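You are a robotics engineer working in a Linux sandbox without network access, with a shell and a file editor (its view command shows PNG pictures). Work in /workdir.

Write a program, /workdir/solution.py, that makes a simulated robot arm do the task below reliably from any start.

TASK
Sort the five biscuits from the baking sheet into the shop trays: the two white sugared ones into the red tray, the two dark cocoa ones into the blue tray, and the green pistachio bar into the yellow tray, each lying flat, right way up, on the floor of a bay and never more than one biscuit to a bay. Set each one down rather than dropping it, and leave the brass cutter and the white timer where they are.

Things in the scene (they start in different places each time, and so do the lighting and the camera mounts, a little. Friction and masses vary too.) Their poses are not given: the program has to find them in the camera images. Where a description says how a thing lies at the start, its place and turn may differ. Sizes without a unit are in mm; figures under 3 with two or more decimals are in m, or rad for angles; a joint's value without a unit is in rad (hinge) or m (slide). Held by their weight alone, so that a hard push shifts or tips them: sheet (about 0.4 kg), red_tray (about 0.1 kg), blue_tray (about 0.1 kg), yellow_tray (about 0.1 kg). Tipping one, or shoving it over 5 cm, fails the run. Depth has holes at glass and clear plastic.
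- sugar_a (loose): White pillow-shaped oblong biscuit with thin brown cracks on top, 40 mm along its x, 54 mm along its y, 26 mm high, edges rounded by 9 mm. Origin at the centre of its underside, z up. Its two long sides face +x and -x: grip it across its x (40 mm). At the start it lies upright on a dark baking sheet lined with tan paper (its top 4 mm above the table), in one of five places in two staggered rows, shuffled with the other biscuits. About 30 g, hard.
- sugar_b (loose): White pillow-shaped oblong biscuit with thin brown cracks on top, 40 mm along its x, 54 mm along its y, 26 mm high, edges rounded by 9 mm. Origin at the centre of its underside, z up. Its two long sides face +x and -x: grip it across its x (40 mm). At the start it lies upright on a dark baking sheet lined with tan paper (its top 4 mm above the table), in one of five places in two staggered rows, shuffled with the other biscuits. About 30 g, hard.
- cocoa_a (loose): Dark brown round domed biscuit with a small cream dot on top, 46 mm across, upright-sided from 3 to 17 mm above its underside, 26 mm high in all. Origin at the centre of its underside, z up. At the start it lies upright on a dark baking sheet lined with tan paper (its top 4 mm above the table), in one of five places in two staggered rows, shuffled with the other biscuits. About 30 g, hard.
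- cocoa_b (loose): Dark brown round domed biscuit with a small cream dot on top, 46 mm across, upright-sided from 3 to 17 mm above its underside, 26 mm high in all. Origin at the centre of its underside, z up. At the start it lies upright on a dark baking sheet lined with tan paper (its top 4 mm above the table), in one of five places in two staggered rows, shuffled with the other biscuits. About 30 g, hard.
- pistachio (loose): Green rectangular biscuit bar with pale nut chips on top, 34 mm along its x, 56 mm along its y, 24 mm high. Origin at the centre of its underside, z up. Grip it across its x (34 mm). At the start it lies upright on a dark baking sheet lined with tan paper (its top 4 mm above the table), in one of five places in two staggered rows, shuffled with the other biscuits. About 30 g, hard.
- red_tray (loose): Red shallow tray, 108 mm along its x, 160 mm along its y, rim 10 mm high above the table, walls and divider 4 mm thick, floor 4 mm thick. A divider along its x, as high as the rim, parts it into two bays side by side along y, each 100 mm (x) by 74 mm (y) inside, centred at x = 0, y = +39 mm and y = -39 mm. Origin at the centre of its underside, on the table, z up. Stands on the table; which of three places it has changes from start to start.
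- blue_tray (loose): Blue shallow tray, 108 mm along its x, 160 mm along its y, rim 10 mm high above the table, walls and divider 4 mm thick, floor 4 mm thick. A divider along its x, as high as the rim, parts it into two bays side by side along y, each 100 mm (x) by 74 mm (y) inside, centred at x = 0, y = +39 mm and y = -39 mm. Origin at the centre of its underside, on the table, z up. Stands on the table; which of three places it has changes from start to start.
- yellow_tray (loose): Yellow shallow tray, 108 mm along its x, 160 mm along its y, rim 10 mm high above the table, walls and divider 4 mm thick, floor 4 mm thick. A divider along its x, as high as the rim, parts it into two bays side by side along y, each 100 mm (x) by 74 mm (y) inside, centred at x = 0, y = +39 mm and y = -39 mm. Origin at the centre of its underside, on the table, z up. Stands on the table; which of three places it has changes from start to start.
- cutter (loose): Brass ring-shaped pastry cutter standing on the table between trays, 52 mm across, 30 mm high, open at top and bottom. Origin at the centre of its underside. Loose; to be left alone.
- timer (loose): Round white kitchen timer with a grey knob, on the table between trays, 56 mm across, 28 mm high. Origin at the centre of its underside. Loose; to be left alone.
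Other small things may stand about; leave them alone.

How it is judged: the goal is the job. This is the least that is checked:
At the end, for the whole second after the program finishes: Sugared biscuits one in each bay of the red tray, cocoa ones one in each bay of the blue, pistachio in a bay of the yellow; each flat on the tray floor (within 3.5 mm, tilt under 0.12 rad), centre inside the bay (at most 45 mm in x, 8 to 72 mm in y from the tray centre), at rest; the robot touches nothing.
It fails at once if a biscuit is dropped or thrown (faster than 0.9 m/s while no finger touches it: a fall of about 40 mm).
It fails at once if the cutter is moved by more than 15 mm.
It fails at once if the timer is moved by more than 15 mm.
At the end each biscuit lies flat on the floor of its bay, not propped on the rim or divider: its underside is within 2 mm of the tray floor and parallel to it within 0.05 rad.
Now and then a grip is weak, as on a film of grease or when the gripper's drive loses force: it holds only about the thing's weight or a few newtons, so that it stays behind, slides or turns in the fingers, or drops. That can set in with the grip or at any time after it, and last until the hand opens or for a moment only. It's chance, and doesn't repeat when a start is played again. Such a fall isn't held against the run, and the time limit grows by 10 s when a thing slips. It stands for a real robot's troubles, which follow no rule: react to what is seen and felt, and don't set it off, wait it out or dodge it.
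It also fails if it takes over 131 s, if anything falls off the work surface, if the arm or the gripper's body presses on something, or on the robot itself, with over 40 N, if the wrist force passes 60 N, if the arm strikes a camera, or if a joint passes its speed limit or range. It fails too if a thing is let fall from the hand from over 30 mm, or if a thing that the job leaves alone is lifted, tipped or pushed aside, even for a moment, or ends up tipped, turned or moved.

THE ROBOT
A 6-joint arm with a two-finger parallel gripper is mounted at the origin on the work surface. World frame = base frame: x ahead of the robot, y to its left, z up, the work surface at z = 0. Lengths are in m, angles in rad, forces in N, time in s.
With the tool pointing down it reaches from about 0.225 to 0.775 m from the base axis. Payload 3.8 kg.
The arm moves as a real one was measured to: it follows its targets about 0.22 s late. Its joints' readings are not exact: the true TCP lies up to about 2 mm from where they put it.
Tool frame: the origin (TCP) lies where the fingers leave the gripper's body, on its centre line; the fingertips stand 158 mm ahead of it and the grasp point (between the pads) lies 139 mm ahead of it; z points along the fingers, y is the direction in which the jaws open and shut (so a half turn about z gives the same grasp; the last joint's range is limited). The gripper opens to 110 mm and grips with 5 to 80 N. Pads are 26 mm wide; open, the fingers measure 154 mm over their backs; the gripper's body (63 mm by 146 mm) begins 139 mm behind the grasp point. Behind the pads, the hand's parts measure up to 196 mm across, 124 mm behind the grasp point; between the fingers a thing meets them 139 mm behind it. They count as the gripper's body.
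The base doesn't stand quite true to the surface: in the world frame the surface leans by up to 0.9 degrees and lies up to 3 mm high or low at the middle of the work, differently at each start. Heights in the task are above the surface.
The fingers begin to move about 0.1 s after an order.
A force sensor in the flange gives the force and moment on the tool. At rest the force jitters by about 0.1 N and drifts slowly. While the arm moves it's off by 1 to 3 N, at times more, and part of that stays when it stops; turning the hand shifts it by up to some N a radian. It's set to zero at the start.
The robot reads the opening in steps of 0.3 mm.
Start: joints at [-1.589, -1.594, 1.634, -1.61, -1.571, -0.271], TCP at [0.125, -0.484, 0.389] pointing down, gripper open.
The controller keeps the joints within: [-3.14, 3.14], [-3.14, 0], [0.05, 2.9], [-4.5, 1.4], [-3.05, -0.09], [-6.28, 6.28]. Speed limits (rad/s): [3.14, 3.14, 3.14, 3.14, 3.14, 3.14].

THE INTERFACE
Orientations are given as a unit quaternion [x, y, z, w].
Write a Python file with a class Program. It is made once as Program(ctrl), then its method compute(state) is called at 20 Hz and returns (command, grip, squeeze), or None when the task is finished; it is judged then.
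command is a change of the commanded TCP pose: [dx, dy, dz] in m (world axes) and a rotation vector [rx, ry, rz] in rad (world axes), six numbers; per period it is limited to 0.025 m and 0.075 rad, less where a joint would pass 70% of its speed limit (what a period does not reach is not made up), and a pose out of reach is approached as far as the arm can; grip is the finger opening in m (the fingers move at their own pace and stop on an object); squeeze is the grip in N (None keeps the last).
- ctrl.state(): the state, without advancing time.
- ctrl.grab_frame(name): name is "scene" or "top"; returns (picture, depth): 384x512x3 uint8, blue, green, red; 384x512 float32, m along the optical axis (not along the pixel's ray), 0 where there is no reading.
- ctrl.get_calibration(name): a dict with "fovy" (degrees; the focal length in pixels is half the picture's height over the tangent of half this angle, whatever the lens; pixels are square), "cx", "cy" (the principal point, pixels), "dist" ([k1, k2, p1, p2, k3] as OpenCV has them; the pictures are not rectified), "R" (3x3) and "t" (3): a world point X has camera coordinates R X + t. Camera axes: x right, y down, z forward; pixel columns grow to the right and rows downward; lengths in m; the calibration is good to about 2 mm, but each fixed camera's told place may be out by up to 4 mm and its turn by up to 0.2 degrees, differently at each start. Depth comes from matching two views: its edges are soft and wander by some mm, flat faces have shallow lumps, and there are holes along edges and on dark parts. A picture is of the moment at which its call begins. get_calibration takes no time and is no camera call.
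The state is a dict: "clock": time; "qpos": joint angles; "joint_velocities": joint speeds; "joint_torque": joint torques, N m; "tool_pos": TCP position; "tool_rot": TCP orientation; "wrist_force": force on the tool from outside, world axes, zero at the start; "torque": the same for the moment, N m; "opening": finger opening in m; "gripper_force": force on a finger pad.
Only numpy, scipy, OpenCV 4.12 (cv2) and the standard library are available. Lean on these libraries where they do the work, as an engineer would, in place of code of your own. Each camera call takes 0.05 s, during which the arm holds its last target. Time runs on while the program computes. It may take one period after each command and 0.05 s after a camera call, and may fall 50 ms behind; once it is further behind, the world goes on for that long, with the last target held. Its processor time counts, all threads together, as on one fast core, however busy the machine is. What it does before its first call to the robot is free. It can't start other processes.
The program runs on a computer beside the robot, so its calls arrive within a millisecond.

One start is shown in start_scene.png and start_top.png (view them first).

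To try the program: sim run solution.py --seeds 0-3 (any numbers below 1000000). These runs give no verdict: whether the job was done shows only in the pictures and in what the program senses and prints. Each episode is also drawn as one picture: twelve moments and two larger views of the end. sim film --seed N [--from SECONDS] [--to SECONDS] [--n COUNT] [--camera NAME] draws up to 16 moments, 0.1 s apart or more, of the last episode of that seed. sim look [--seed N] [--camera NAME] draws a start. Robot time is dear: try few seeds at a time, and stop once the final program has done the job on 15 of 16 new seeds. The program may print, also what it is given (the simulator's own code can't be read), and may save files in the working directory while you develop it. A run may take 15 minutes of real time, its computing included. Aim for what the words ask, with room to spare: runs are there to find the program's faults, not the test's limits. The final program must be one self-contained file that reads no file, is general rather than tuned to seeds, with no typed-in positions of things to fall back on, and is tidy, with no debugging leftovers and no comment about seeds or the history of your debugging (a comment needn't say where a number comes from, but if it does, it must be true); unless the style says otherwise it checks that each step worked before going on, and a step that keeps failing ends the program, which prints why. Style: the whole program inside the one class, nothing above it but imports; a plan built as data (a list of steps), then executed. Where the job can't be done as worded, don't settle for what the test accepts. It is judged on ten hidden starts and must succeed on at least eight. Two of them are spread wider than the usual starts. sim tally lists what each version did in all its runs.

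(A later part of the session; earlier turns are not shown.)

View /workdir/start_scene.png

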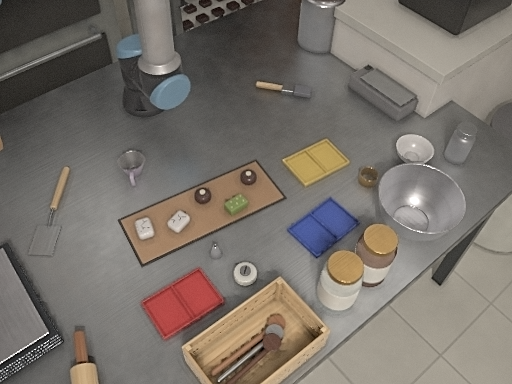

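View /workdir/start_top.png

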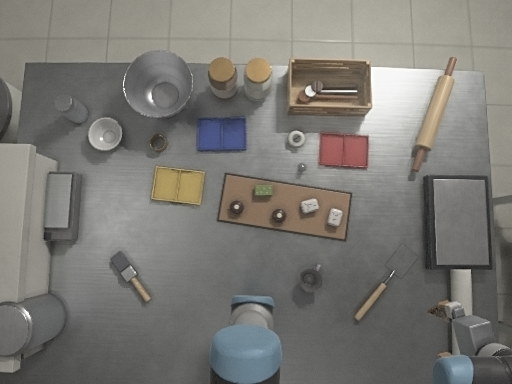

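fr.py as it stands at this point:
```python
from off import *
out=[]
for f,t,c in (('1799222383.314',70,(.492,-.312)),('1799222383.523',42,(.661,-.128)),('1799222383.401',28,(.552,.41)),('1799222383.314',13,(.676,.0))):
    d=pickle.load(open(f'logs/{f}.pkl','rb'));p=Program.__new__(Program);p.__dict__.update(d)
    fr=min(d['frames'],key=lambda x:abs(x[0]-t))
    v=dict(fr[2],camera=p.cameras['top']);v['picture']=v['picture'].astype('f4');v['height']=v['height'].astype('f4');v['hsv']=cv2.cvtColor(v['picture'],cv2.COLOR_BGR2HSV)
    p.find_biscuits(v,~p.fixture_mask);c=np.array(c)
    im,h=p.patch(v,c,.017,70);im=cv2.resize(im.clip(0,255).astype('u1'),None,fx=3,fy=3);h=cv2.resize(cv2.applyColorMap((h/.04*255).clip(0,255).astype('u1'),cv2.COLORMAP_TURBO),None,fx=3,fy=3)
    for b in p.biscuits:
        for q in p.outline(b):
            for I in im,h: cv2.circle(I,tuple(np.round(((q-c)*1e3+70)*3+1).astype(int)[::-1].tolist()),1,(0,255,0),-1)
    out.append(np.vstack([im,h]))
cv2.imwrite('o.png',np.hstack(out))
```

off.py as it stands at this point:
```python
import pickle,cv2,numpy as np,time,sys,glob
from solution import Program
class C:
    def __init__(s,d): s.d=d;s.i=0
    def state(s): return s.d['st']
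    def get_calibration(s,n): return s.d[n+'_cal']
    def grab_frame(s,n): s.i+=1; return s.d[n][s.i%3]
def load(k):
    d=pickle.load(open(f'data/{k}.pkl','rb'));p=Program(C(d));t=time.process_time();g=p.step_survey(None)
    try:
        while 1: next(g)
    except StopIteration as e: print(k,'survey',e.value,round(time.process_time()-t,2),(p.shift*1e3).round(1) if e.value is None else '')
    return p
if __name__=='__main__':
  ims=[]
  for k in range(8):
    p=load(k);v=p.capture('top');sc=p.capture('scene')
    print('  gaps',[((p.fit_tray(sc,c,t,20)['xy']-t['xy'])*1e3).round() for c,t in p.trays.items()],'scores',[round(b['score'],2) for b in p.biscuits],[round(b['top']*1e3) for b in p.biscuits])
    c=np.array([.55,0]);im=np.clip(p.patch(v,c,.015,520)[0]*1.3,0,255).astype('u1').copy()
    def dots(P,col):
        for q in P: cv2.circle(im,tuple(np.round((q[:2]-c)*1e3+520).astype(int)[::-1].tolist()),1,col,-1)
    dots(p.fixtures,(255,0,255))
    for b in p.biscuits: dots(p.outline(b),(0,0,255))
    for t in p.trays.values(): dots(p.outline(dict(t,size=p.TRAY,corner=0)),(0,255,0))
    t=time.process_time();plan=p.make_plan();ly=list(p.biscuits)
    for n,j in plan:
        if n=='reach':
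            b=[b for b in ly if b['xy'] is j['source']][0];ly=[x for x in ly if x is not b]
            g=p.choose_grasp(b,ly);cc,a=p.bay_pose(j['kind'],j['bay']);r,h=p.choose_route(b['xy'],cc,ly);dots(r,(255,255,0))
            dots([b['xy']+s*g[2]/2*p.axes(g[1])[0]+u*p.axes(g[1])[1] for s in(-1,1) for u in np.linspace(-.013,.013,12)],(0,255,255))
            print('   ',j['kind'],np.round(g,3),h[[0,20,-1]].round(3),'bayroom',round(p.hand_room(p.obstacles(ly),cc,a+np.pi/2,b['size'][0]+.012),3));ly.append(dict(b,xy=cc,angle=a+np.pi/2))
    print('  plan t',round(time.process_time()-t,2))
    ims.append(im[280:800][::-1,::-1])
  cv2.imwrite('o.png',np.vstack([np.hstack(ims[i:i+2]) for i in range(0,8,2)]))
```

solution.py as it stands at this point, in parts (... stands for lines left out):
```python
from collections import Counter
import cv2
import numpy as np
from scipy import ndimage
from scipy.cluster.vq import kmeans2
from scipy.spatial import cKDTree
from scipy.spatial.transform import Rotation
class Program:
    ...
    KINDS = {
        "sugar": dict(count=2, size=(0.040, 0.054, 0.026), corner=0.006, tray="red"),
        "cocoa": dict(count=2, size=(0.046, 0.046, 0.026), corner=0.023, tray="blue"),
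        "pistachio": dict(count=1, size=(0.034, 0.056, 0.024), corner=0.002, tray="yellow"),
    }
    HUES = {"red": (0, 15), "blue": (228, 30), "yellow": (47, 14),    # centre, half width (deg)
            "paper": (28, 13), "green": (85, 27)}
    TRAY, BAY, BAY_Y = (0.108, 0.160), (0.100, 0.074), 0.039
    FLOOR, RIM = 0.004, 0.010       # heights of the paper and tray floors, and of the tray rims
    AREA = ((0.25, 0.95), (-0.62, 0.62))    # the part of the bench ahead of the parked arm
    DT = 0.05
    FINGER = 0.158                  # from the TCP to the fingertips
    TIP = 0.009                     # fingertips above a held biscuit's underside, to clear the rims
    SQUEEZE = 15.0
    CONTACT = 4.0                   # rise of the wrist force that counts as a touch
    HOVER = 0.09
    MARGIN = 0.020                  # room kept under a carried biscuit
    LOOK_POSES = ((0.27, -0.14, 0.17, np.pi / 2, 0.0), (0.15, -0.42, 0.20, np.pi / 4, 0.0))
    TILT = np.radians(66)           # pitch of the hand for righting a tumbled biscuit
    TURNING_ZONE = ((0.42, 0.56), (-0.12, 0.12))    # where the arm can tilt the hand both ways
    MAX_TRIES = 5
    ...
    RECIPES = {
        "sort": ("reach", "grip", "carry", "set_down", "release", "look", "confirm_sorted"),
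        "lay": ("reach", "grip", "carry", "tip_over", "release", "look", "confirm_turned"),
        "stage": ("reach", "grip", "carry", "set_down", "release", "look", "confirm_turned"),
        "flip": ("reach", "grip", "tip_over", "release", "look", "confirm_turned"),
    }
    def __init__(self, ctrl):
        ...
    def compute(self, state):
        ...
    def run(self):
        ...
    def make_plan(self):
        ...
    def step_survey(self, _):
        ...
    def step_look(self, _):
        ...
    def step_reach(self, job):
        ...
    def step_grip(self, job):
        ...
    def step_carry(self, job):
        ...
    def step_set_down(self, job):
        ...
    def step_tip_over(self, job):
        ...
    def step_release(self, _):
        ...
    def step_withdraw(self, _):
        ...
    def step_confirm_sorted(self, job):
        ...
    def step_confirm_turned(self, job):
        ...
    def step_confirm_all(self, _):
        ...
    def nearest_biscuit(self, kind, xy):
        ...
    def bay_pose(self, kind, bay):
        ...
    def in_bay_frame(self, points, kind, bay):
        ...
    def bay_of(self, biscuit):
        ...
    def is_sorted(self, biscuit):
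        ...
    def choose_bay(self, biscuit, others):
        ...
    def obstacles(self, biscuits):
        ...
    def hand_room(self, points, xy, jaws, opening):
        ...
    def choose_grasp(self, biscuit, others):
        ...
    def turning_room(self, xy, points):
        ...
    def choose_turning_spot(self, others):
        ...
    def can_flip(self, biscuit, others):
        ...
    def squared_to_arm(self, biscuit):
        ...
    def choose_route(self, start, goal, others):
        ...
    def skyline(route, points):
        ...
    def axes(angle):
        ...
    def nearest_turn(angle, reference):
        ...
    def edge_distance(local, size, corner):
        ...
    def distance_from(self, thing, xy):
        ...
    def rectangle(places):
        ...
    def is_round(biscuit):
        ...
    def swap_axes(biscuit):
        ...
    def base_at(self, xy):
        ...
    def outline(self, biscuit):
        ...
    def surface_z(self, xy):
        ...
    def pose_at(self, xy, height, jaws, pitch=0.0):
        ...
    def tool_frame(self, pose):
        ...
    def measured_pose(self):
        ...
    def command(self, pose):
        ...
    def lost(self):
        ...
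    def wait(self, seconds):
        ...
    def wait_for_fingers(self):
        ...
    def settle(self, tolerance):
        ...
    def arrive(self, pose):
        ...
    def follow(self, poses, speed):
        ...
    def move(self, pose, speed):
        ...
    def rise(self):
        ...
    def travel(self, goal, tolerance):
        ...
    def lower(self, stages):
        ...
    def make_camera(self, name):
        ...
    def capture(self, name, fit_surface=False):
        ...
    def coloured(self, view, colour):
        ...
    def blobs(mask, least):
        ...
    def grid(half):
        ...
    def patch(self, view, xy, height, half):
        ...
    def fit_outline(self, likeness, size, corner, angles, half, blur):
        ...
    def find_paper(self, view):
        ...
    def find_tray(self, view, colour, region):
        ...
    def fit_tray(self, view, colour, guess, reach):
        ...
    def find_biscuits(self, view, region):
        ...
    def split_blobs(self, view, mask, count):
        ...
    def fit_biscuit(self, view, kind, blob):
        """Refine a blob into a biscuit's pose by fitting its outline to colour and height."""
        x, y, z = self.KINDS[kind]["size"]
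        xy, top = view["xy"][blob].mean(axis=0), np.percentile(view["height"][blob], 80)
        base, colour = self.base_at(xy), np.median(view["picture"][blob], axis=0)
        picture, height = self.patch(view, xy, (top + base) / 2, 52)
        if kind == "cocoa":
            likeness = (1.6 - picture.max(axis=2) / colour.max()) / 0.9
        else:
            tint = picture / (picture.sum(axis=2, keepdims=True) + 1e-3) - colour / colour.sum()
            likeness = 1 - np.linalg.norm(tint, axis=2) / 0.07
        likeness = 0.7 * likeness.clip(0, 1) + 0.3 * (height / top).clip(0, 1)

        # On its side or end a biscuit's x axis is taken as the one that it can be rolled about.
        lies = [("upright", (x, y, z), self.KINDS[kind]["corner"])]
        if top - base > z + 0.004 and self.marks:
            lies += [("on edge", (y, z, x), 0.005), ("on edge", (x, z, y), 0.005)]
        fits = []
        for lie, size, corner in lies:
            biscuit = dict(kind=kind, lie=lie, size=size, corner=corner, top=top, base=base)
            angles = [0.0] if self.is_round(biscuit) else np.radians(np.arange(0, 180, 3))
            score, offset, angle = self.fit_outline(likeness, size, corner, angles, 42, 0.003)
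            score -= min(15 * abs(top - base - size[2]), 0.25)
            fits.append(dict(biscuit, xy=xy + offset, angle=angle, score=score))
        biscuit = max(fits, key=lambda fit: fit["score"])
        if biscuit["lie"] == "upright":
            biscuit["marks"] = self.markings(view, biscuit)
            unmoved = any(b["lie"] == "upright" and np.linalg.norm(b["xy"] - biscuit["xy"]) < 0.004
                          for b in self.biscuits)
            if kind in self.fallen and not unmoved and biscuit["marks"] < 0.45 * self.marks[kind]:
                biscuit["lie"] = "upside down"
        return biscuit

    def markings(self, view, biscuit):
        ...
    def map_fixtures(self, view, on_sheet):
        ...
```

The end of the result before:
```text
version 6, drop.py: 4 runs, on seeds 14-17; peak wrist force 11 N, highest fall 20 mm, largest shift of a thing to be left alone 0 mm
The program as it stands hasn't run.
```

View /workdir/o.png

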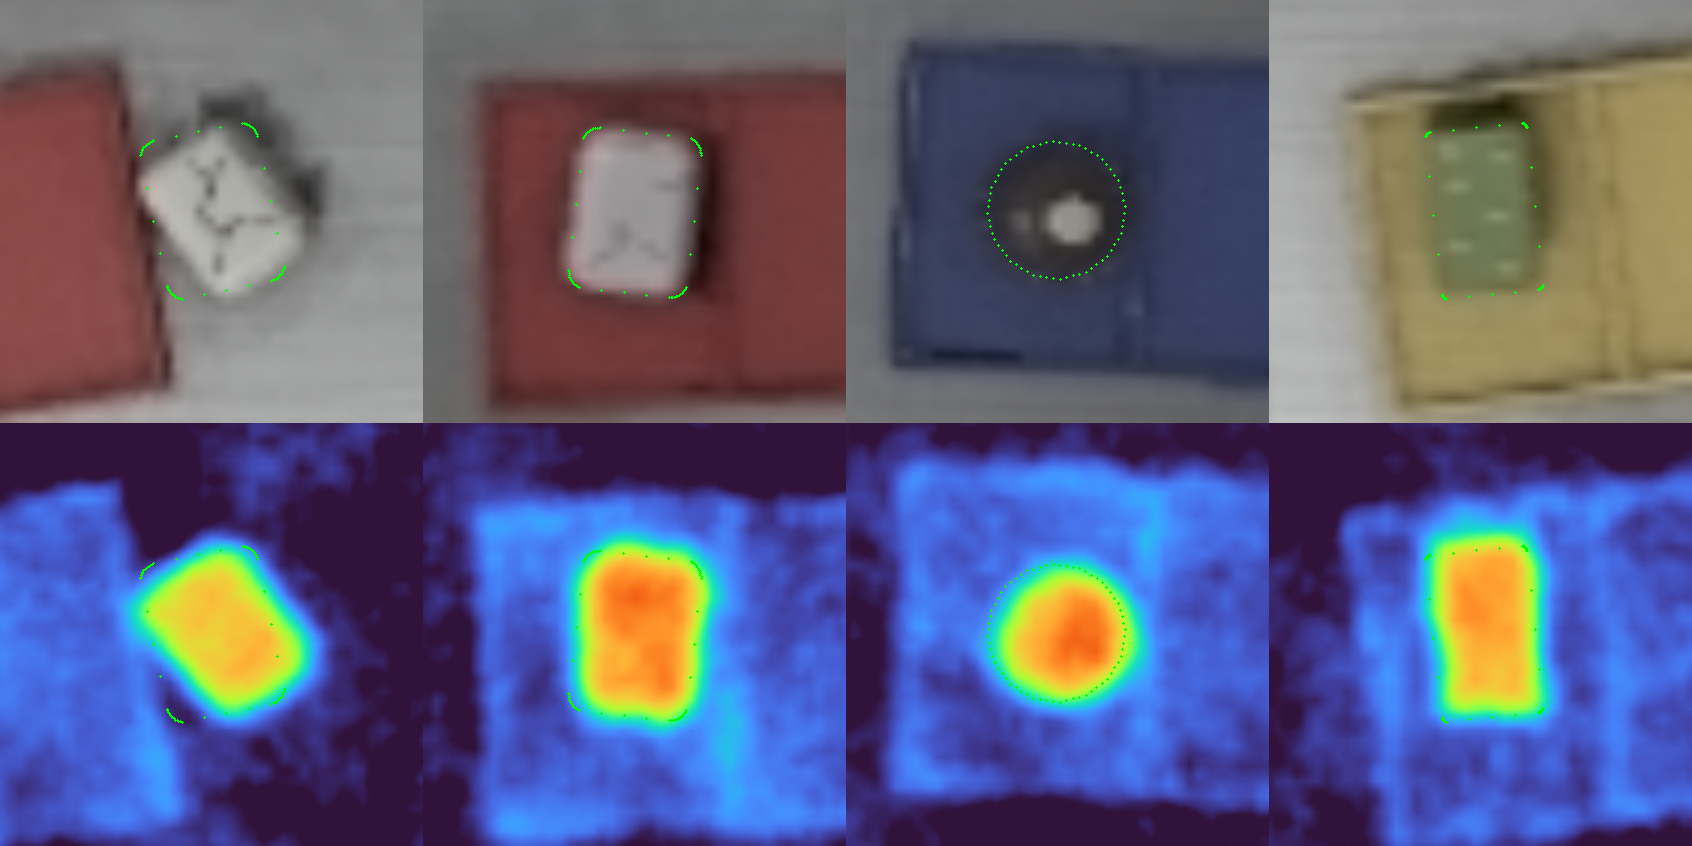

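```bash
cd /workdir; python3 - <<'E'
s=open('solution.py').read()
a='''        likeness = 0.7 * likeness.clip(0, 1) + 0.3 * (height / top).clip(0, 1)
'''
assert a in s
s=s.replace(a,'''        likeness = likeness.clip(0, 1) * ((height - base) / 0.006).clip(0, 1)
        likeness = 0.7 * likeness + 0.3 * (height / top).clip(0, 1)
''').replace('< 0.45 * self.marks','< 0.33 * self.marks')
open('solution.py','w').write(s)
E
python3 fr.py; cp o.png o2.png; OMP_NUM_THREADS=1 python3 - <<'E'
import off,v1,numpy as np,solution
for k in range(8):
    off.Program=solution.Program;p=off.load(k);off.Program=v1.Program;q=off.load(k)
    print([(np.round((b['xy']-(o:=q.nearest_biscuit(b['kind'],b['xy']))['xy'])*1e3).tolist(),round(float(np.degrees(p.nearest_turn(b['angle']-o['angle'],0))))) for b in p.biscuits])
E
```

View /workdir/o2.png

```text
0 survey None 1.51 [0.  0.5]
0 survey None 1.28 [0.5 0.5]
[([1.0, 0.0], 0), ([-0.0, -1.0], 0), ([0.0, 0.0], 0), ([0.0, 0.0], -1), ([0.0, 0.0], 2)]
1 survey None 1.84 [-4.   1.5]
1 survey None 1.15 [-3.5  1.5]
[([1.0, 0.0], 0), ([-1.0, -1.0], 0), ([-0.0, -1.0], 0), ([-0.0, -0.0], 1), ([0.0, 0.0], 0)]
2 survey None 1.5 [ 1.  -0.5]
2 survey None 1.24 [ 1. -1.]
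[([0.0, 0.0], 1), ([0.0, 0.0], 0), ([1.0, -0.0], 0), ([-0.0, 0.0], 1), ([1.0, 0.0], -1)]
3 survey None 1.5 [-1.5  0.5]
3 survey None 1.15 [-1.5  0.5]
[([0.0, 0.0], 0), ([0.0, 0.0], 0), ([0.0, 0.0], 0), ([0.0, 0.0], 2), ([0.0, 1.0], 1)]
4 survey None 1.55 [0.  1.5]
4 survey None 1.12 [0. 1.]
[([0.0, 0.0], 0), ([-0.0, 0.0], 0), ([0.0, -0.0], 0), ([0.0, 1.0], 0), ([-0.0, -0.0], 0)]
5 survey None 1.54 [-1.  -0.5]
5 survey None 1.21 [-1.  -0.5]
[([0.0, -1.0], 0), ([1.0, -0.0], 0), ([0.0, 0.0], 0), ([0.0, -1.0], 0), ([0.0, 0.0], 0)]
6 survey None 1.74 [-1. -1.]
6 survey None 1.23 [-1. -1.]
[([-1.0, 0.0], -2), ([-1.0, 0.0], 0), ([1.0, -0.0], 0), ([-0.0, -1.0], -1), ([-0.0, 1.0], 3)]
7 survey None 1.89 [-1.   2.5]
7 survey None 1.53 [-1.5  2.5]
[([0.0, 0.0], -2), ([-1.0, 1.0], 0), ([-0.0, 0.0], 0), ([1.0, 0.0], 1), ([0.0, 0.0], 0)]
```

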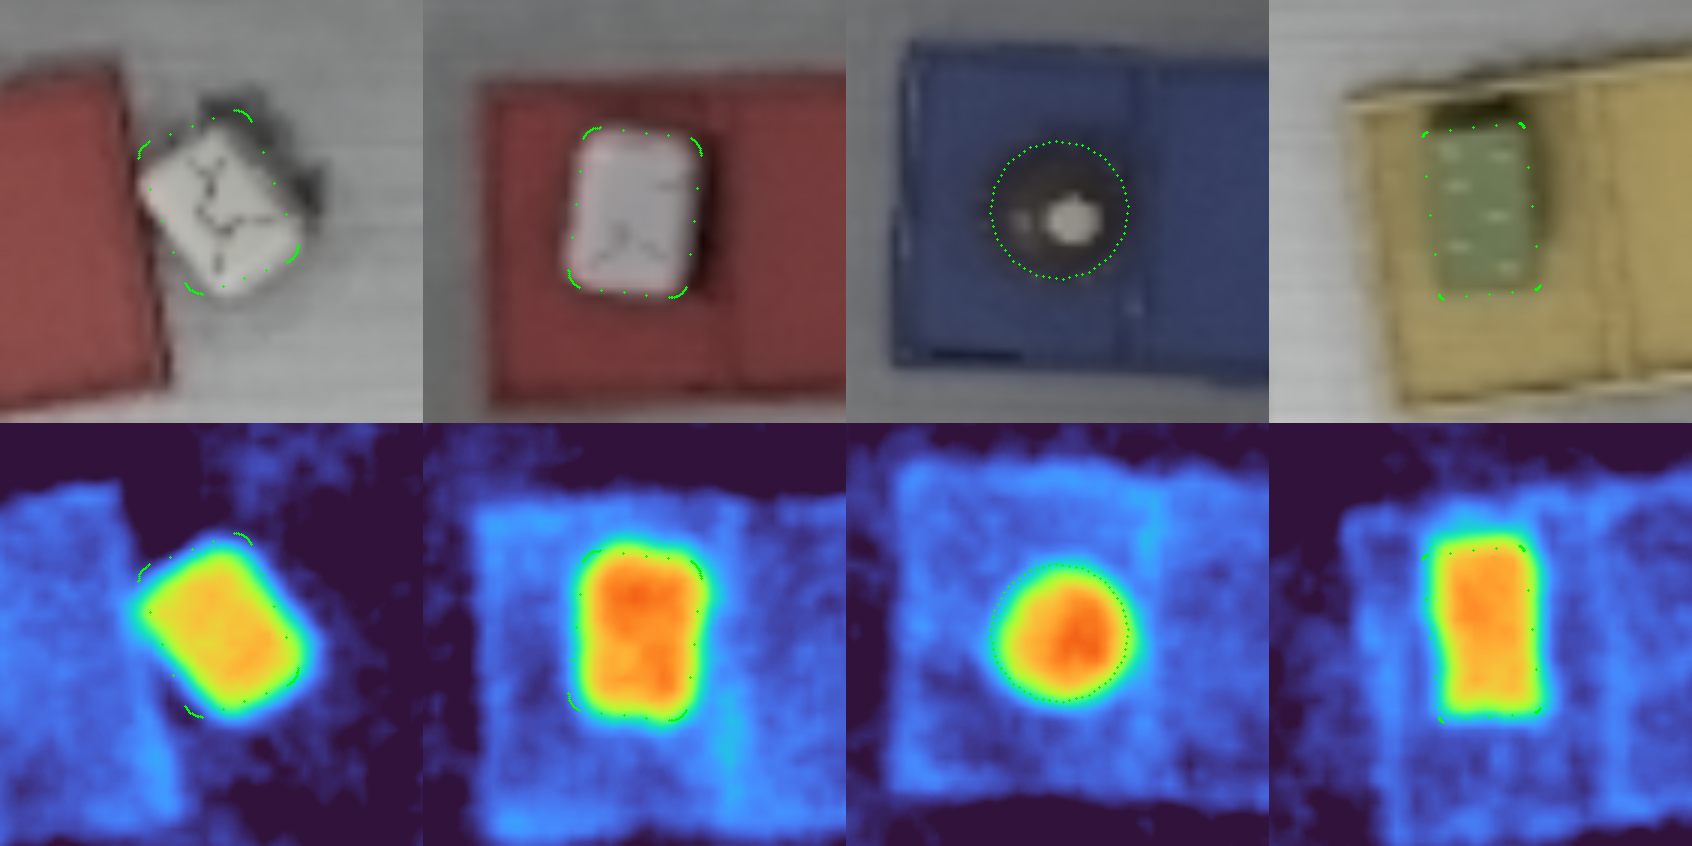

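```bash
cd /workdir; python3 - <<'E'
s=open('solution.py').read()
a='''        likeness = likeness.clip(0, 1) * ((height - base) / 0.006).clip(0, 1)
        likeness = 0.7 * likeness + 0.3 * (height / top).clip(0, 1)
'''
assert a in s
s=s.replace(a,'''        relief = ((height - base) / (top - base)).clip(0, 1)
        likeness = likeness.clip(0, 1)
        if likeness[relief < 0.2].mean() > 0.25:    # colour does not set it off from the ground
            likeness = relief
        likeness = 0.7 * likeness + 0.3 * relief
''')
open('solution.py','w').write(s)
E
python3 fr.py; cp o.png o2.png; OMP_NUM_THREADS=1 python3 - <<'E' | grep -v survey
import off,v1,numpy as np,solution
for k in range(8):
    off.Program=solution.Program;p=off.load(k);off.Program=v1.Program;q=off.load(k)
    print([(np.round((b['xy']-(o:=q.nearest_biscuit(b['kind'],b['xy']))['xy'])*1e3).tolist(),round(float(np.degrees(p.nearest_turn(b['angle']-o['angle'],0))))) for b in p.biscuits])
E
sed 's/^        if likeness\[relief < 0.2\].*/        print(kind,round(float(likeness[relief<0.2].mean()),2),end=" ")\n&/' solution.py > tmpsol.py; sed 's/from solution/from tmpsol/' off.py > offt.py; sed 's/from off /from offt /' fr.py > frt.py; python3 frt.py; echo; python3 -c "
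import offt
for k in range(8): offt.load(k)"
```

View /workdir/o2.png

```text
[([-1.0, 0.0], 0), ([-0.0, 0.0], 0), ([0.0, 0.0], 0), ([0.0, 0.0], -1), ([0.0, 0.0], 2)]
[([0.0, 0.0], 0), ([0.0, -0.0], 0), ([-0.0, -1.0], 0), ([-0.0, -0.0], 1), ([0.0, 0.0], 0)]
[([0.0, 0.0], 1), ([0.0, 0.0], 0), ([1.0, -0.0], 0), ([-0.0, 0.0], 1), ([1.0, 0.0], -1)]
[([0.0, 0.0], 0), ([0.0, 0.0], 0), ([0.0, 0.0], 0), ([0.0, 0.0], 2), ([0.0, 0.0], 1)]
[([0.0, 0.0], 0), ([-0.0, 0.0], 0), ([0.0, -0.0], 0), ([0.0, 1.0], 0), ([-0.0, -0.0], 0)]
[([0.0, 0.0], 0), ([1.0, -0.0], 0), ([0.0, 0.0], 0), ([0.0, -1.0], 0), ([0.0, 0.0], 0)]
[([-1.0, 0.0], 1), ([-1.0, 0.0], 0), ([1.0, -0.0], 0), ([-0.0, -0.0], -1), ([-0.0, 1.0], 0)]
[([0.0, 0.0], -2), ([0.0, 1.0], 0), ([1.0, 0.0], 0), ([1.0, 0.0], 1), ([0.0, 0.0], 3)]
pistachio 0.16 cocoa 0.01 cocoa 0.03 sugar 0.66 sugar 0.14 pistachio 0.12 cocoa 0.02 cocoa 0.02 sugar 0.19 sugar 0.1 pistachio 0.23 cocoa 0.06 cocoa 0.02 sugar 0.27 sugar 0.31 pistachio 0.16 cocoa 0.03 cocoa 0.06 sugar 0.27 sugar 0.28 
pistachio 0.11 cocoa 0.07 cocoa 0.06 sugar 0.12 sugar 0.04 0 survey None 1.81 [0.  0.5]
pistachio 0.15 cocoa 0.14 cocoa 0.06 sugar 0.11 sugar 0.03 1 survey None 1.81 [-4.   1.5]
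pistachio 0.14 cocoa 0.06 cocoa 0.01 sugar 0.0 sugar 0.06 2 survey None 1.8 [ 1.  -0.5]
pistachio 0.1 cocoa 0.0 cocoa 0.0 sugar 0.22 sugar 0.08 3 survey None 1.81 [-1.5  0.5]
pistachio 0.1 cocoa 0.03 cocoa 0.02 sugar 0.01 sugar 0.08 4 survey None 1.82 [0.  1.5]
pistachio 0.12 cocoa 0.06 cocoa 0.04 sugar 0.03 sugar 0.11 5 survey None 1.8 [-1.  -0.5]
pistachio 0.18 cocoa 0.03 cocoa 0.06 sugar 0.02 sugar 0.24 6 survey None 1.81 [-1. -1.]
pistachio 0.13 cocoa 0.1 cocoa 0.06 sugar 0.18 sugar 0.08 7 survey None 1.77 [-1.   2.5]
```

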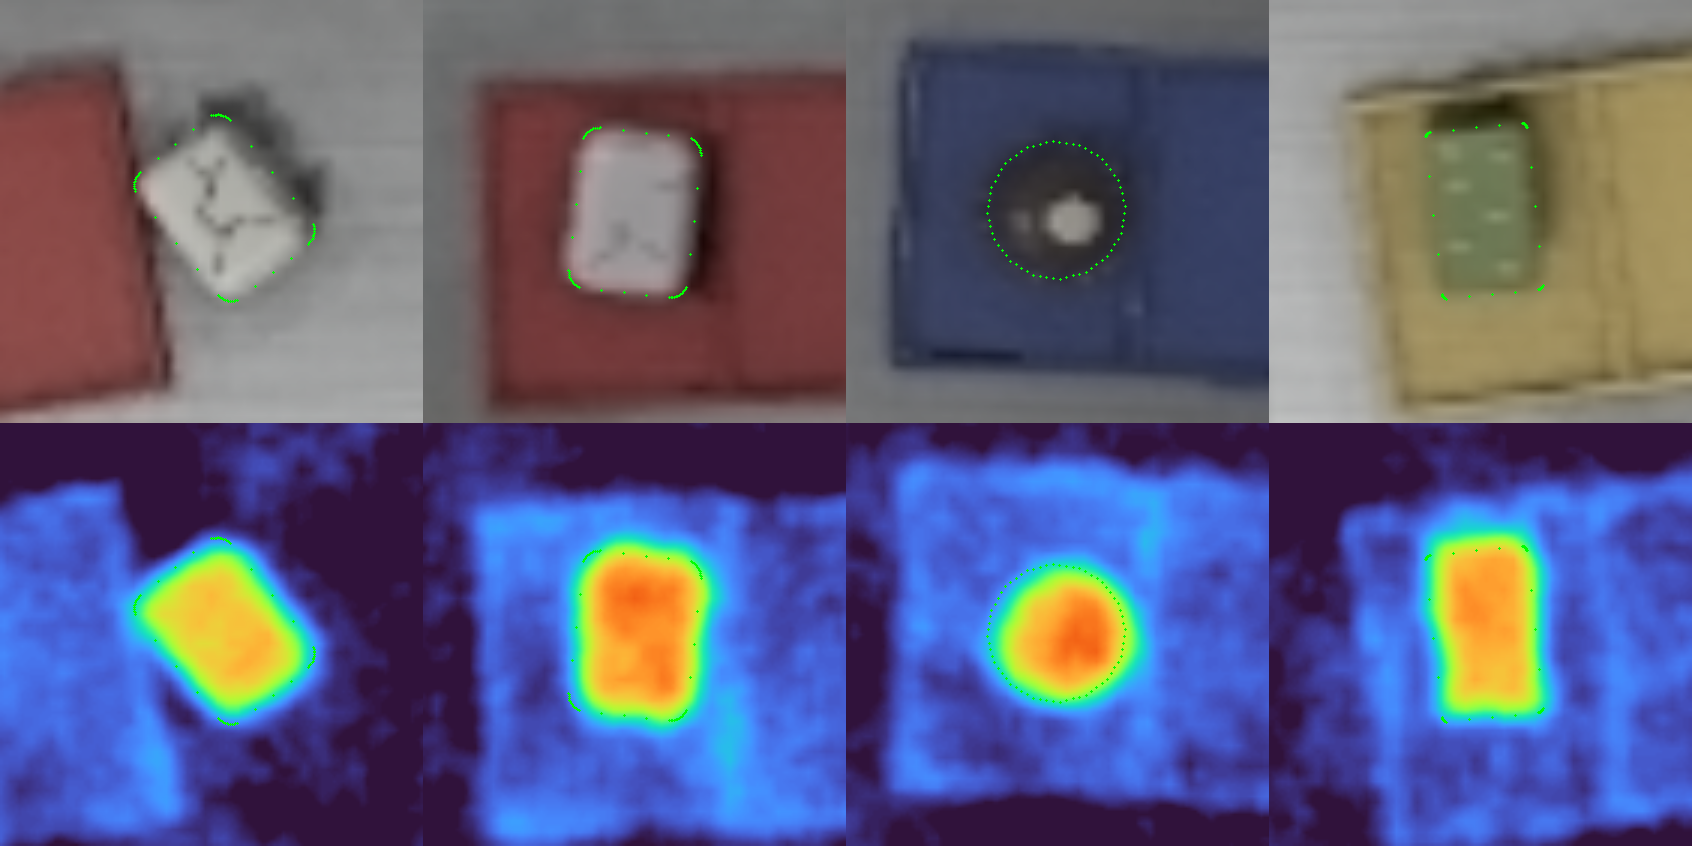

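```bash
cd /workdir; sed -i 's/\.mean() > 0.25:    #/.mean() > 0.4:     #/' solution.py; grep -n "relief < 0.2" solution.py; awk 'length>100' solution.py; sim run solution.py --seeds 100-107
```

```text
771:        if likeness[relief < 0.2].mean() > 0.4:     # colour does not set it off from the ground
seed 100: ran (67.29 s, 1.94 s of it while the program computed)
  peaks (forces smoothed over 0.04 s; joint_speed as a share of its limit): {'wrist_N': 10.38, 'joint_speed': 0.43}
  printed:
    44.9 s, weak grip on sugar: gripping again
    Done at 65.6 s: all five biscuits are seen in their bays.
seed 101: ran (64.28 s, 1.58 s of it while the program computed)
  peaks (forces smoothed over 0.04 s; joint_speed as a share of its limit): {'wrist_N': 9.84, 'joint_speed': 0.51}
  printed:
    Done at 62.6 s: all five biscuits are seen in their bays.
seed 102: ran (65.78 s, 2.23 s of it while the program computed)
  peaks (forces smoothed over 0.04 s; joint_speed as a share of its limit): {'wrist_N': 13.13, 'joint_speed': 0.58}
  printed:
    Done at 64.0 s: all five biscuits are seen in their bays.
seed 103: ran (65.64 s, 1.74 s of it while the program computed)
  peaks (forces smoothed over 0.04 s; joint_speed as a share of its limit): {'wrist_N': 9.65, 'joint_speed': 0.5}
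  printed:
    Done at 63.9 s: all five biscuits are seen in their bays.
seed 104: ran (63.22 s, 1.92 s of it while the program computed)
  peaks (forces smoothed over 0.04 s; joint_speed as a share of its limit): {'wrist_N': 10.44, 'joint_speed': 0.55}
  printed:
    Done at 61.5 s: all five biscuits are seen in their bays.
seed 105: ran (65.06 s, 1.71 s of it while the program computed)
  peaks (forces smoothed over 0.04 s; joint_speed as a share of its limit): {'wrist_N': 9.57, 'joint_speed': 0.54}
  printed:
    Done at 63.4 s: all five biscuits are seen in their bays.
seed 106: ran (69.68 s, 1.73 s of it while the program computed)
  peaks (forces smoothed over 0.04 s; joint_speed as a share of its limit): {'wrist_N': 9.21, 'joint_speed': 0.56}
  printed:
    Done at 68.0 s: all five biscuits are seen in their bays.
seed 107: ran (65.83 s, 1.88 s of it while the program computed)
  peaks (forces smoothed over 0.04 s; joint_speed as a share of its limit): {'wrist_N': 12.65, 'joint_speed': 0.49}
  printed:
    Done at 64.2 s: all five biscuits are seen in their bays.
seed 100 drawn, picture: /workdir/pics/film_35_100.png
seed 101 drawn, picture: /workdir/pics/film_35_101.png
seed 102 drawn, picture: /workdir/pics/film_35_102.png
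seed 103 drawn, picture: /workdir/pics/film_35_103.png
seed 104 drawn, picture: /workdir/pics/film_35_104.png
seed 105 drawn, picture: /workdir/pics/film_35_105.png
seed 106 drawn, picture: /workdir/pics/film_35_106.png
seed 107 drawn, picture: /workdir/pics/film_35_107.png
8 run
```

```bash
cd /workdir; sim run solution.py --seeds 108-115 | grep -v drawn; sim tally; python3 - <<'E'
import cv2,glob,numpy as np
for name,rng in(('endA',range(100,108)),('endB',range(108,116))):
    t=[]
    for s in rng:
        im=cv2.imread(glob.glob(f'pics/film_*_{s}.png')[0])
        a=cv2.resize(im[790:990,90:510],None,fx=2,fy=2,interpolation=cv2.INTER_CUBIC);cv2.putText(a,str(s),(5,25),0,.8,(0,255,255),2);t.append(a)
    cv2.imwrite(name+'.png',np.vstack([np.hstack(t[i:i+2]) for i in range(0,8,2)]))
E
```

View /workdir/endA.png

View /workdir/endB.png

```text
seed 108: ran (68.74 s, 2.04 s of it while the program computed)
  peaks (forces smoothed over 0.04 s; joint_speed as a share of its limit): {'wrist_N': 9.3, 'joint_speed': 0.49}
  printed:
    Done at 67.1 s: all five biscuits are seen in their bays.
seed 109: ran (66.28 s, 2.02 s of it while the program computed)
  peaks (forces smoothed over 0.04 s; joint_speed as a share of its limit): {'wrist_N': 10.29, 'joint_speed': 0.56}
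  printed:
    Done at 64.6 s: all five biscuits are seen in their bays.
seed 110: ran (65.06 s, 1.86 s of it while the program computed)
  peaks (forces smoothed over 0.04 s; joint_speed as a share of its limit): {'wrist_N': 8.33, 'joint_speed': 0.53}
  printed:
    Done at 63.4 s: all five biscuits are seen in their bays.
seed 111: ran (64.46 s, 1.66 s of it while the program computed)
  peaks (forces smoothed over 0.04 s; joint_speed as a share of its limit): {'wrist_N': 8.86, 'joint_speed': 0.47}
  printed:
    Done at 62.7 s: all five biscuits are seen in their bays.
seed 112: ran (66.76 s, 1.86 s of it while the program computed)
  peaks (forces smoothed over 0.04 s; joint_speed as a share of its limit): {'wrist_N': 10.0, 'joint_speed': 0.54}
  printed:
    Done at 65.1 s: all five biscuits are seen in their bays.
seed 113: ran (73.23 s, 2.33 s of it while the program computed)
  peaks (forces smoothed over 0.04 s; joint_speed as a share of its limit): {'wrist_N': 10.77, 'joint_speed': 0.55}
  printed:
    24.5 s, carry cocoa: it slipped out of the fingers
    Done at 71.5 s: all five biscuits are seen in their bays.
seed 114: ran (62.7 s, 1.6 s of it while the program computed)
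  peaks (forces smoothed over 0.04 s; joint_speed as a share of its limit): {'wrist_N': 10.03, 'joint_speed': 0.39}
  printed:
    Done at 61.1 s: all five biscuits are seen in their bays.
seed 115: ran (68.13 s, 1.83 s of it while the program computed)
  peaks (forces smoothed over 0.04 s; joint_speed as a share of its limit): {'wrist_N': 9.39, 'joint_speed': 0.52}
  printed:
    Done at 66.3 s: all five biscuits are seen in their bays.
8 run
version 1, cap.py: 8 runs, on seeds 0-7; peak wrist force 0 N, highest fall 0 mm, largest shift of a thing to be left alone 0 mm
version 2, probe.py: 1 runs, on seeds 0; peak wrist force 40 N, highest fall 0 mm, largest shift of a thing to be left alone 0 mm
version 3, dev.py: 2 runs, on seeds 0-1; peak wrist force 9 N, highest fall 0 mm, largest shift of a thing to be left alone 0 mm
version 4, dev.py: 8 runs, on seeds 2-9; peak wrist force 10 N, highest fall 0 mm, largest shift of a thing to be left alone 0 mm
version 5, sab.py: 4 runs, on seeds 10-13; peak wrist force 14 N, highest fall 4 mm, largest shift of a thing to be left alone 0 mm
version 6, drop.py: 4 runs, on seeds 14-17; peak wrist force 11 N, highest fall 20 mm, largest shift of a thing to be left alone 0 mm
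version 7, solution.py as it stands: 16 runs, on seeds 100-115; peak wrist force 13 N, highest fall 18 mm, largest shift of a thing to be left alone 0 mm
```

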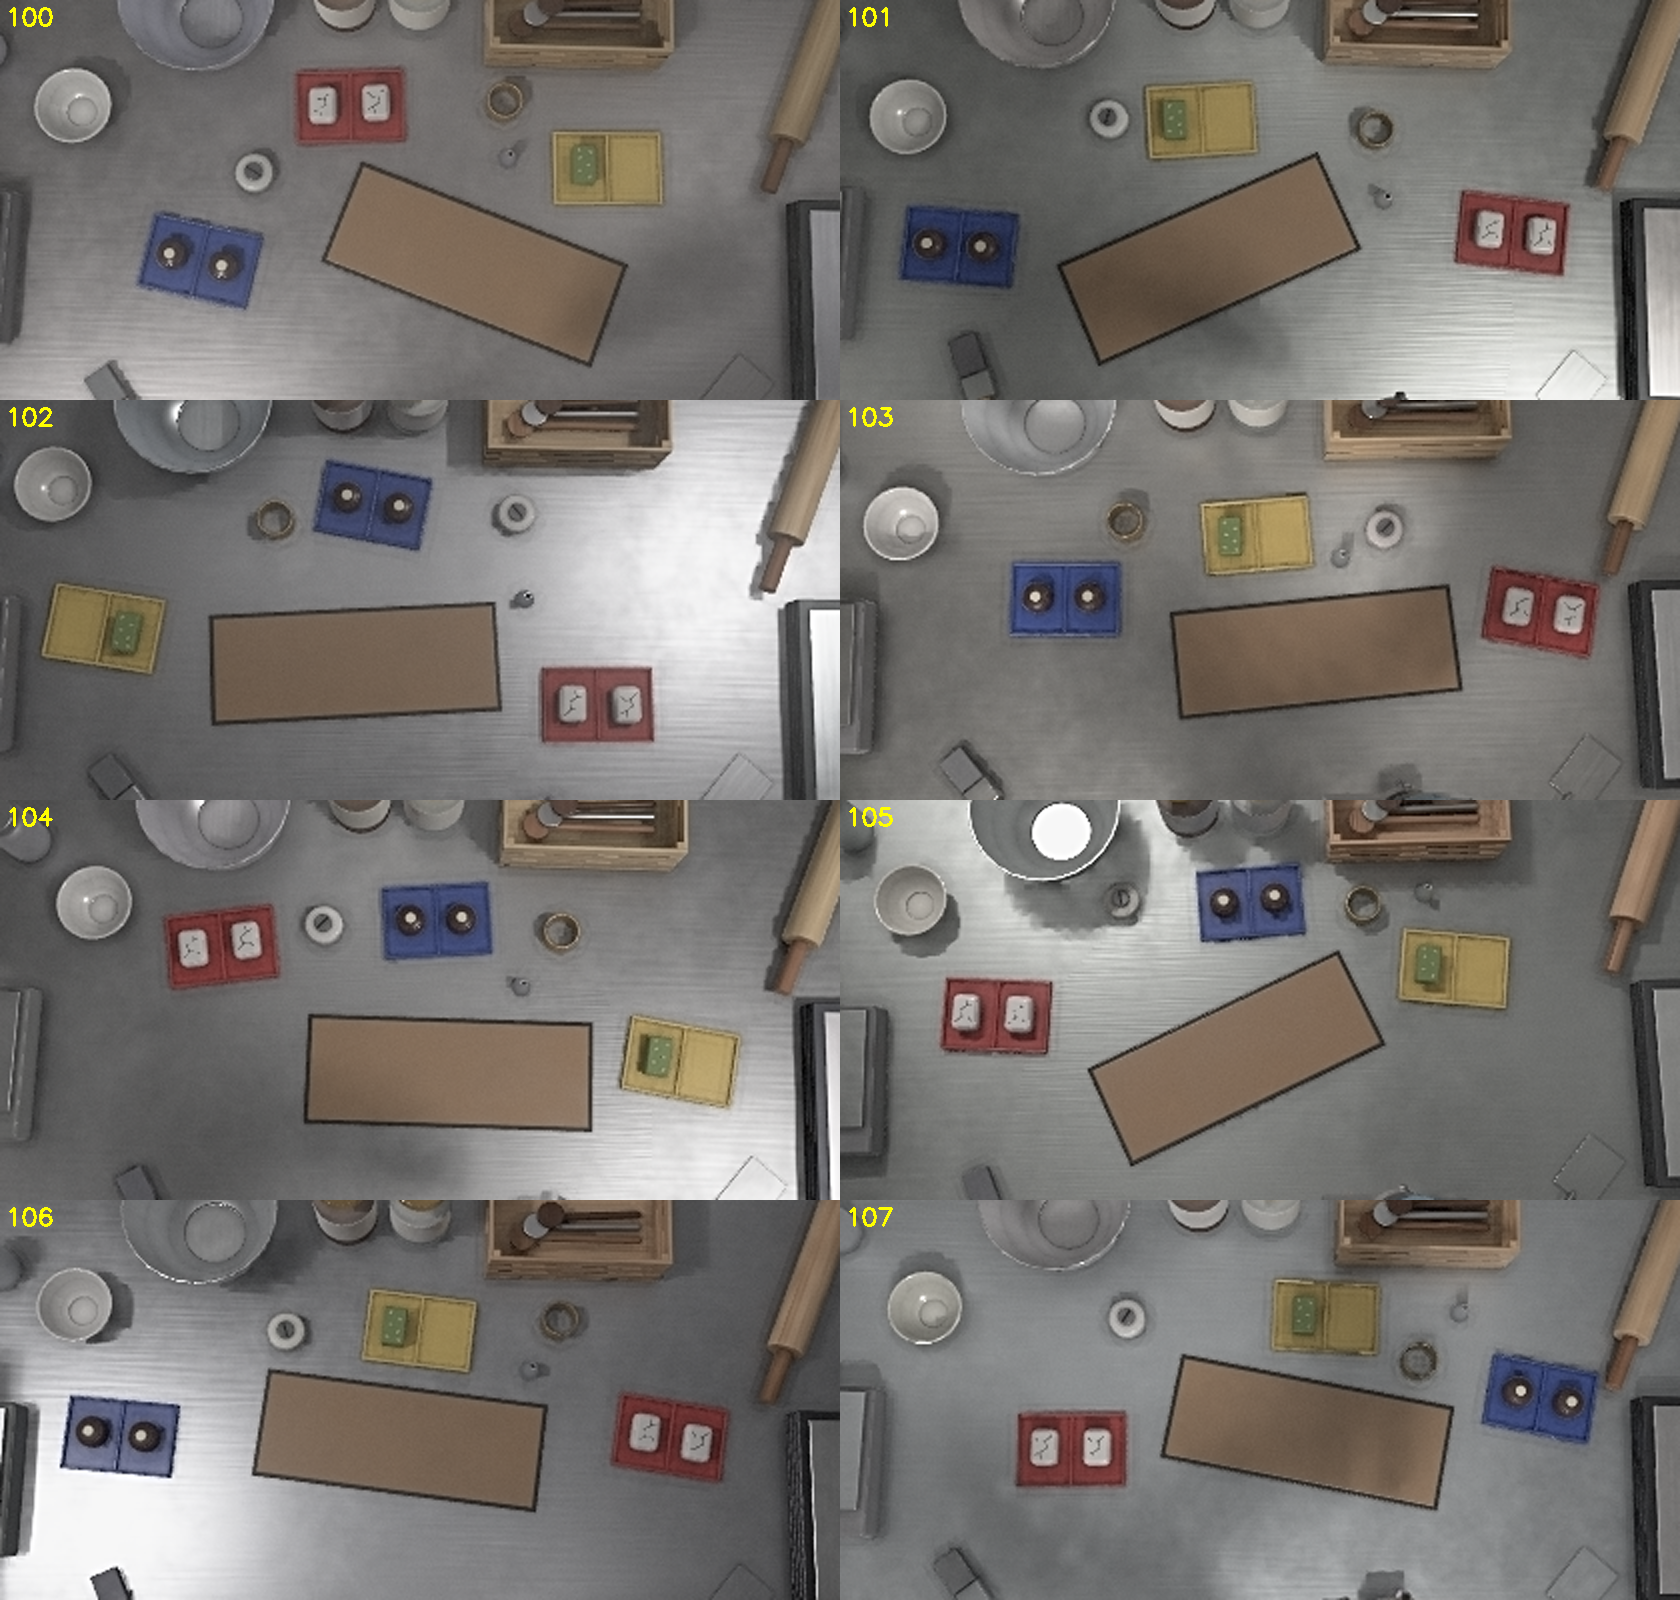

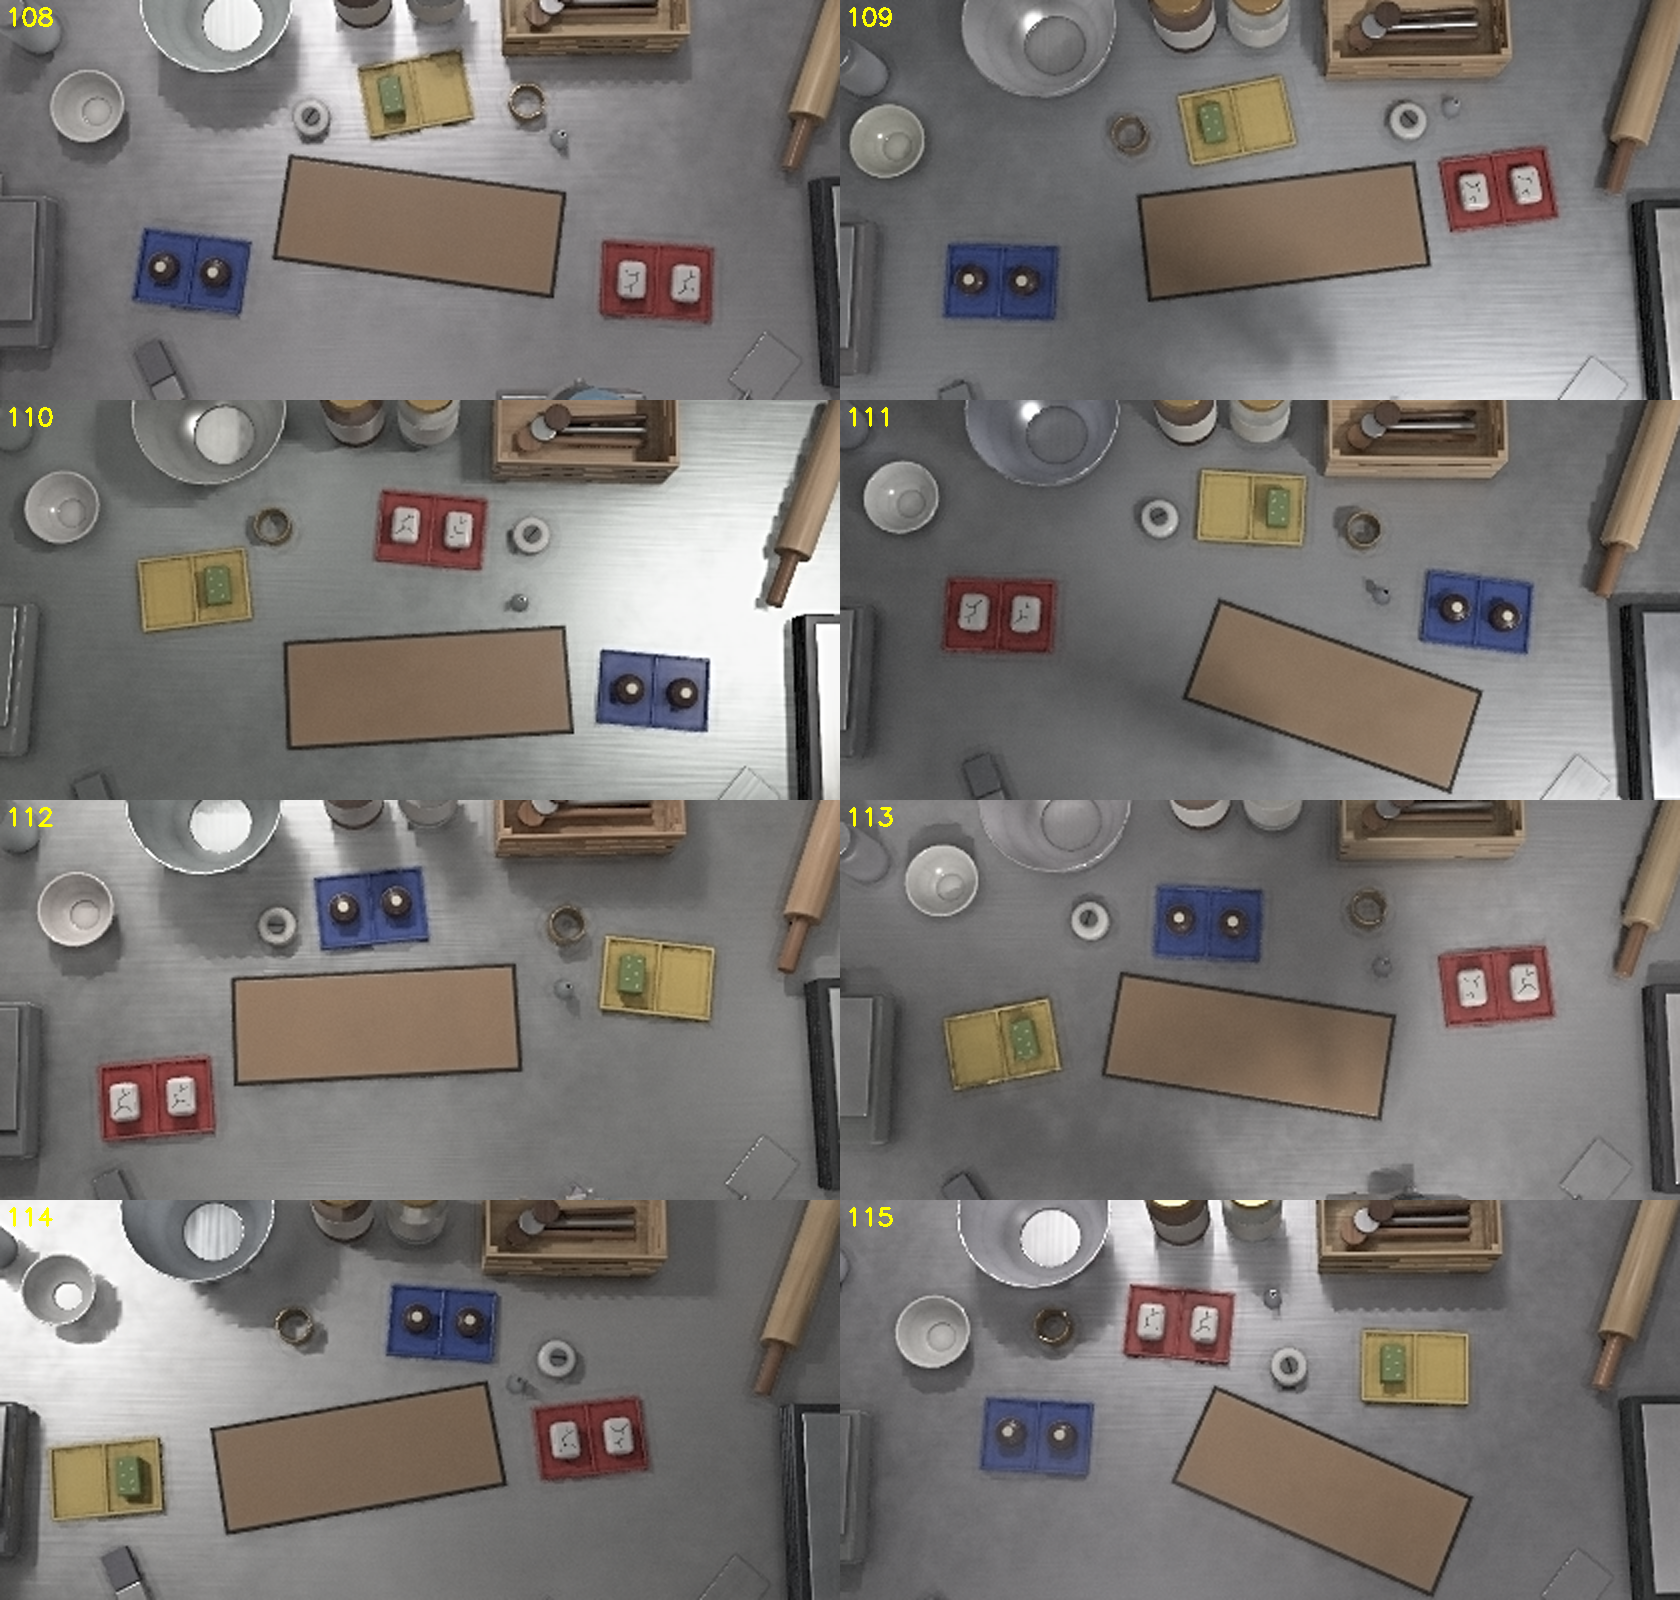

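```bash
cd /workdir; python3 - <<'E'
from off import *
from scipy.spatial.transform import Rotation
def drive(p,g):
    try:
        while 1:
            next(g); t,R=p.tool_frame(p.pose); p.state=dict(p.state,tool_pos=t,tool_rot=R.as_quat(),opening=max(p.opening,p.w),gripper_force=15.)
    except StopIteration as e: return e.value
for kind in('sugar','cocoa','pistachio'):
  for lie,ang in(('on edge',.7),('upside down',.7),('upside down',1.5)):
    p=load(0) ;p.gauged=True;b=[b for b in p.biscuits if b['kind']==kind][0];x,y,z=b['size']
    b.update(lie=lie,angle=ang,xy=np.array([.48,0.]))
    if lie=='on edge': b.update(size=(y,z,x),corner=.005,top=x+.004)
    o=dict(b,xy=np.array([.3,.5]),lie='upright',kind=[k for k in p.KINDS if k!=kind][0]);p.biscuits=[b,o];p.w=0
    plan=[(n,j) for n,j in p.make_plan() if j and j['recipe']!='sort'];r=[]
    for n,j in plan:
        if n=='look': continue
        if n=='grip': p.w=j['biscuit']['size'][0]
        if n=='confirm_turned': b.update(xy=j['spot'],angle=0.,size=(x,y,z),lie='upside down' if j['recipe']=='stage' else 'upright')
        r.append(drive(p,getattr(p,'step_'+n)(j)))
    print(kind,lie,plan[0][1]['recipe'],r)
E
mkdir -p dev_files; mv cap.py probe.py probe.pkl v*.py off*.py dev.py devtail.py sab*.py drop*.py fr*.py tmpsol.py st.py tr.py ik.py o.png o2.png all_*.png end?.png data logs lock dev_files/; ls; sim tally | tail -1
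```

```text
0 survey None 1.85 [0.  0.5]
sugar on edge lay [None, None, None, None, None, None]
0 survey None 1.86 [0.  0.5]
sugar upside down stage [None, None, None, None, None, None]
0 survey None 1.9 [0.  0.5]
sugar upside down flip [None, None, None, None, None]
0 survey None 1.69 [0.  0.5]
cocoa on edge lay [None, None, None, None, None, None]
0 survey None 1.86 [0.  0.5]
cocoa upside down flip [None, None, None, None, None]
0 survey None 1.88 [0.  0.5]
cocoa upside down flip [None, None, None, None, None]
0 survey None 1.91 [0.  0.5]
pistachio on edge lay [None, None, None, None, None, None]
0 survey None 1.88 [0.  0.5]
pistachio upside down stage [None, None, None, None, None, None]
0 survey None 1.66 [0.  0.5]
pistachio upside down flip [None, None, None, None, None]
dev_files
pics
solution.py
start_scene.png
start_top.png
version 7, solution.py as it stands: 16 runs, on seeds 100-115; peak wrist force 13 N, highest fall 18 mm, largest shift of a thing to be left alone 0 mm
```

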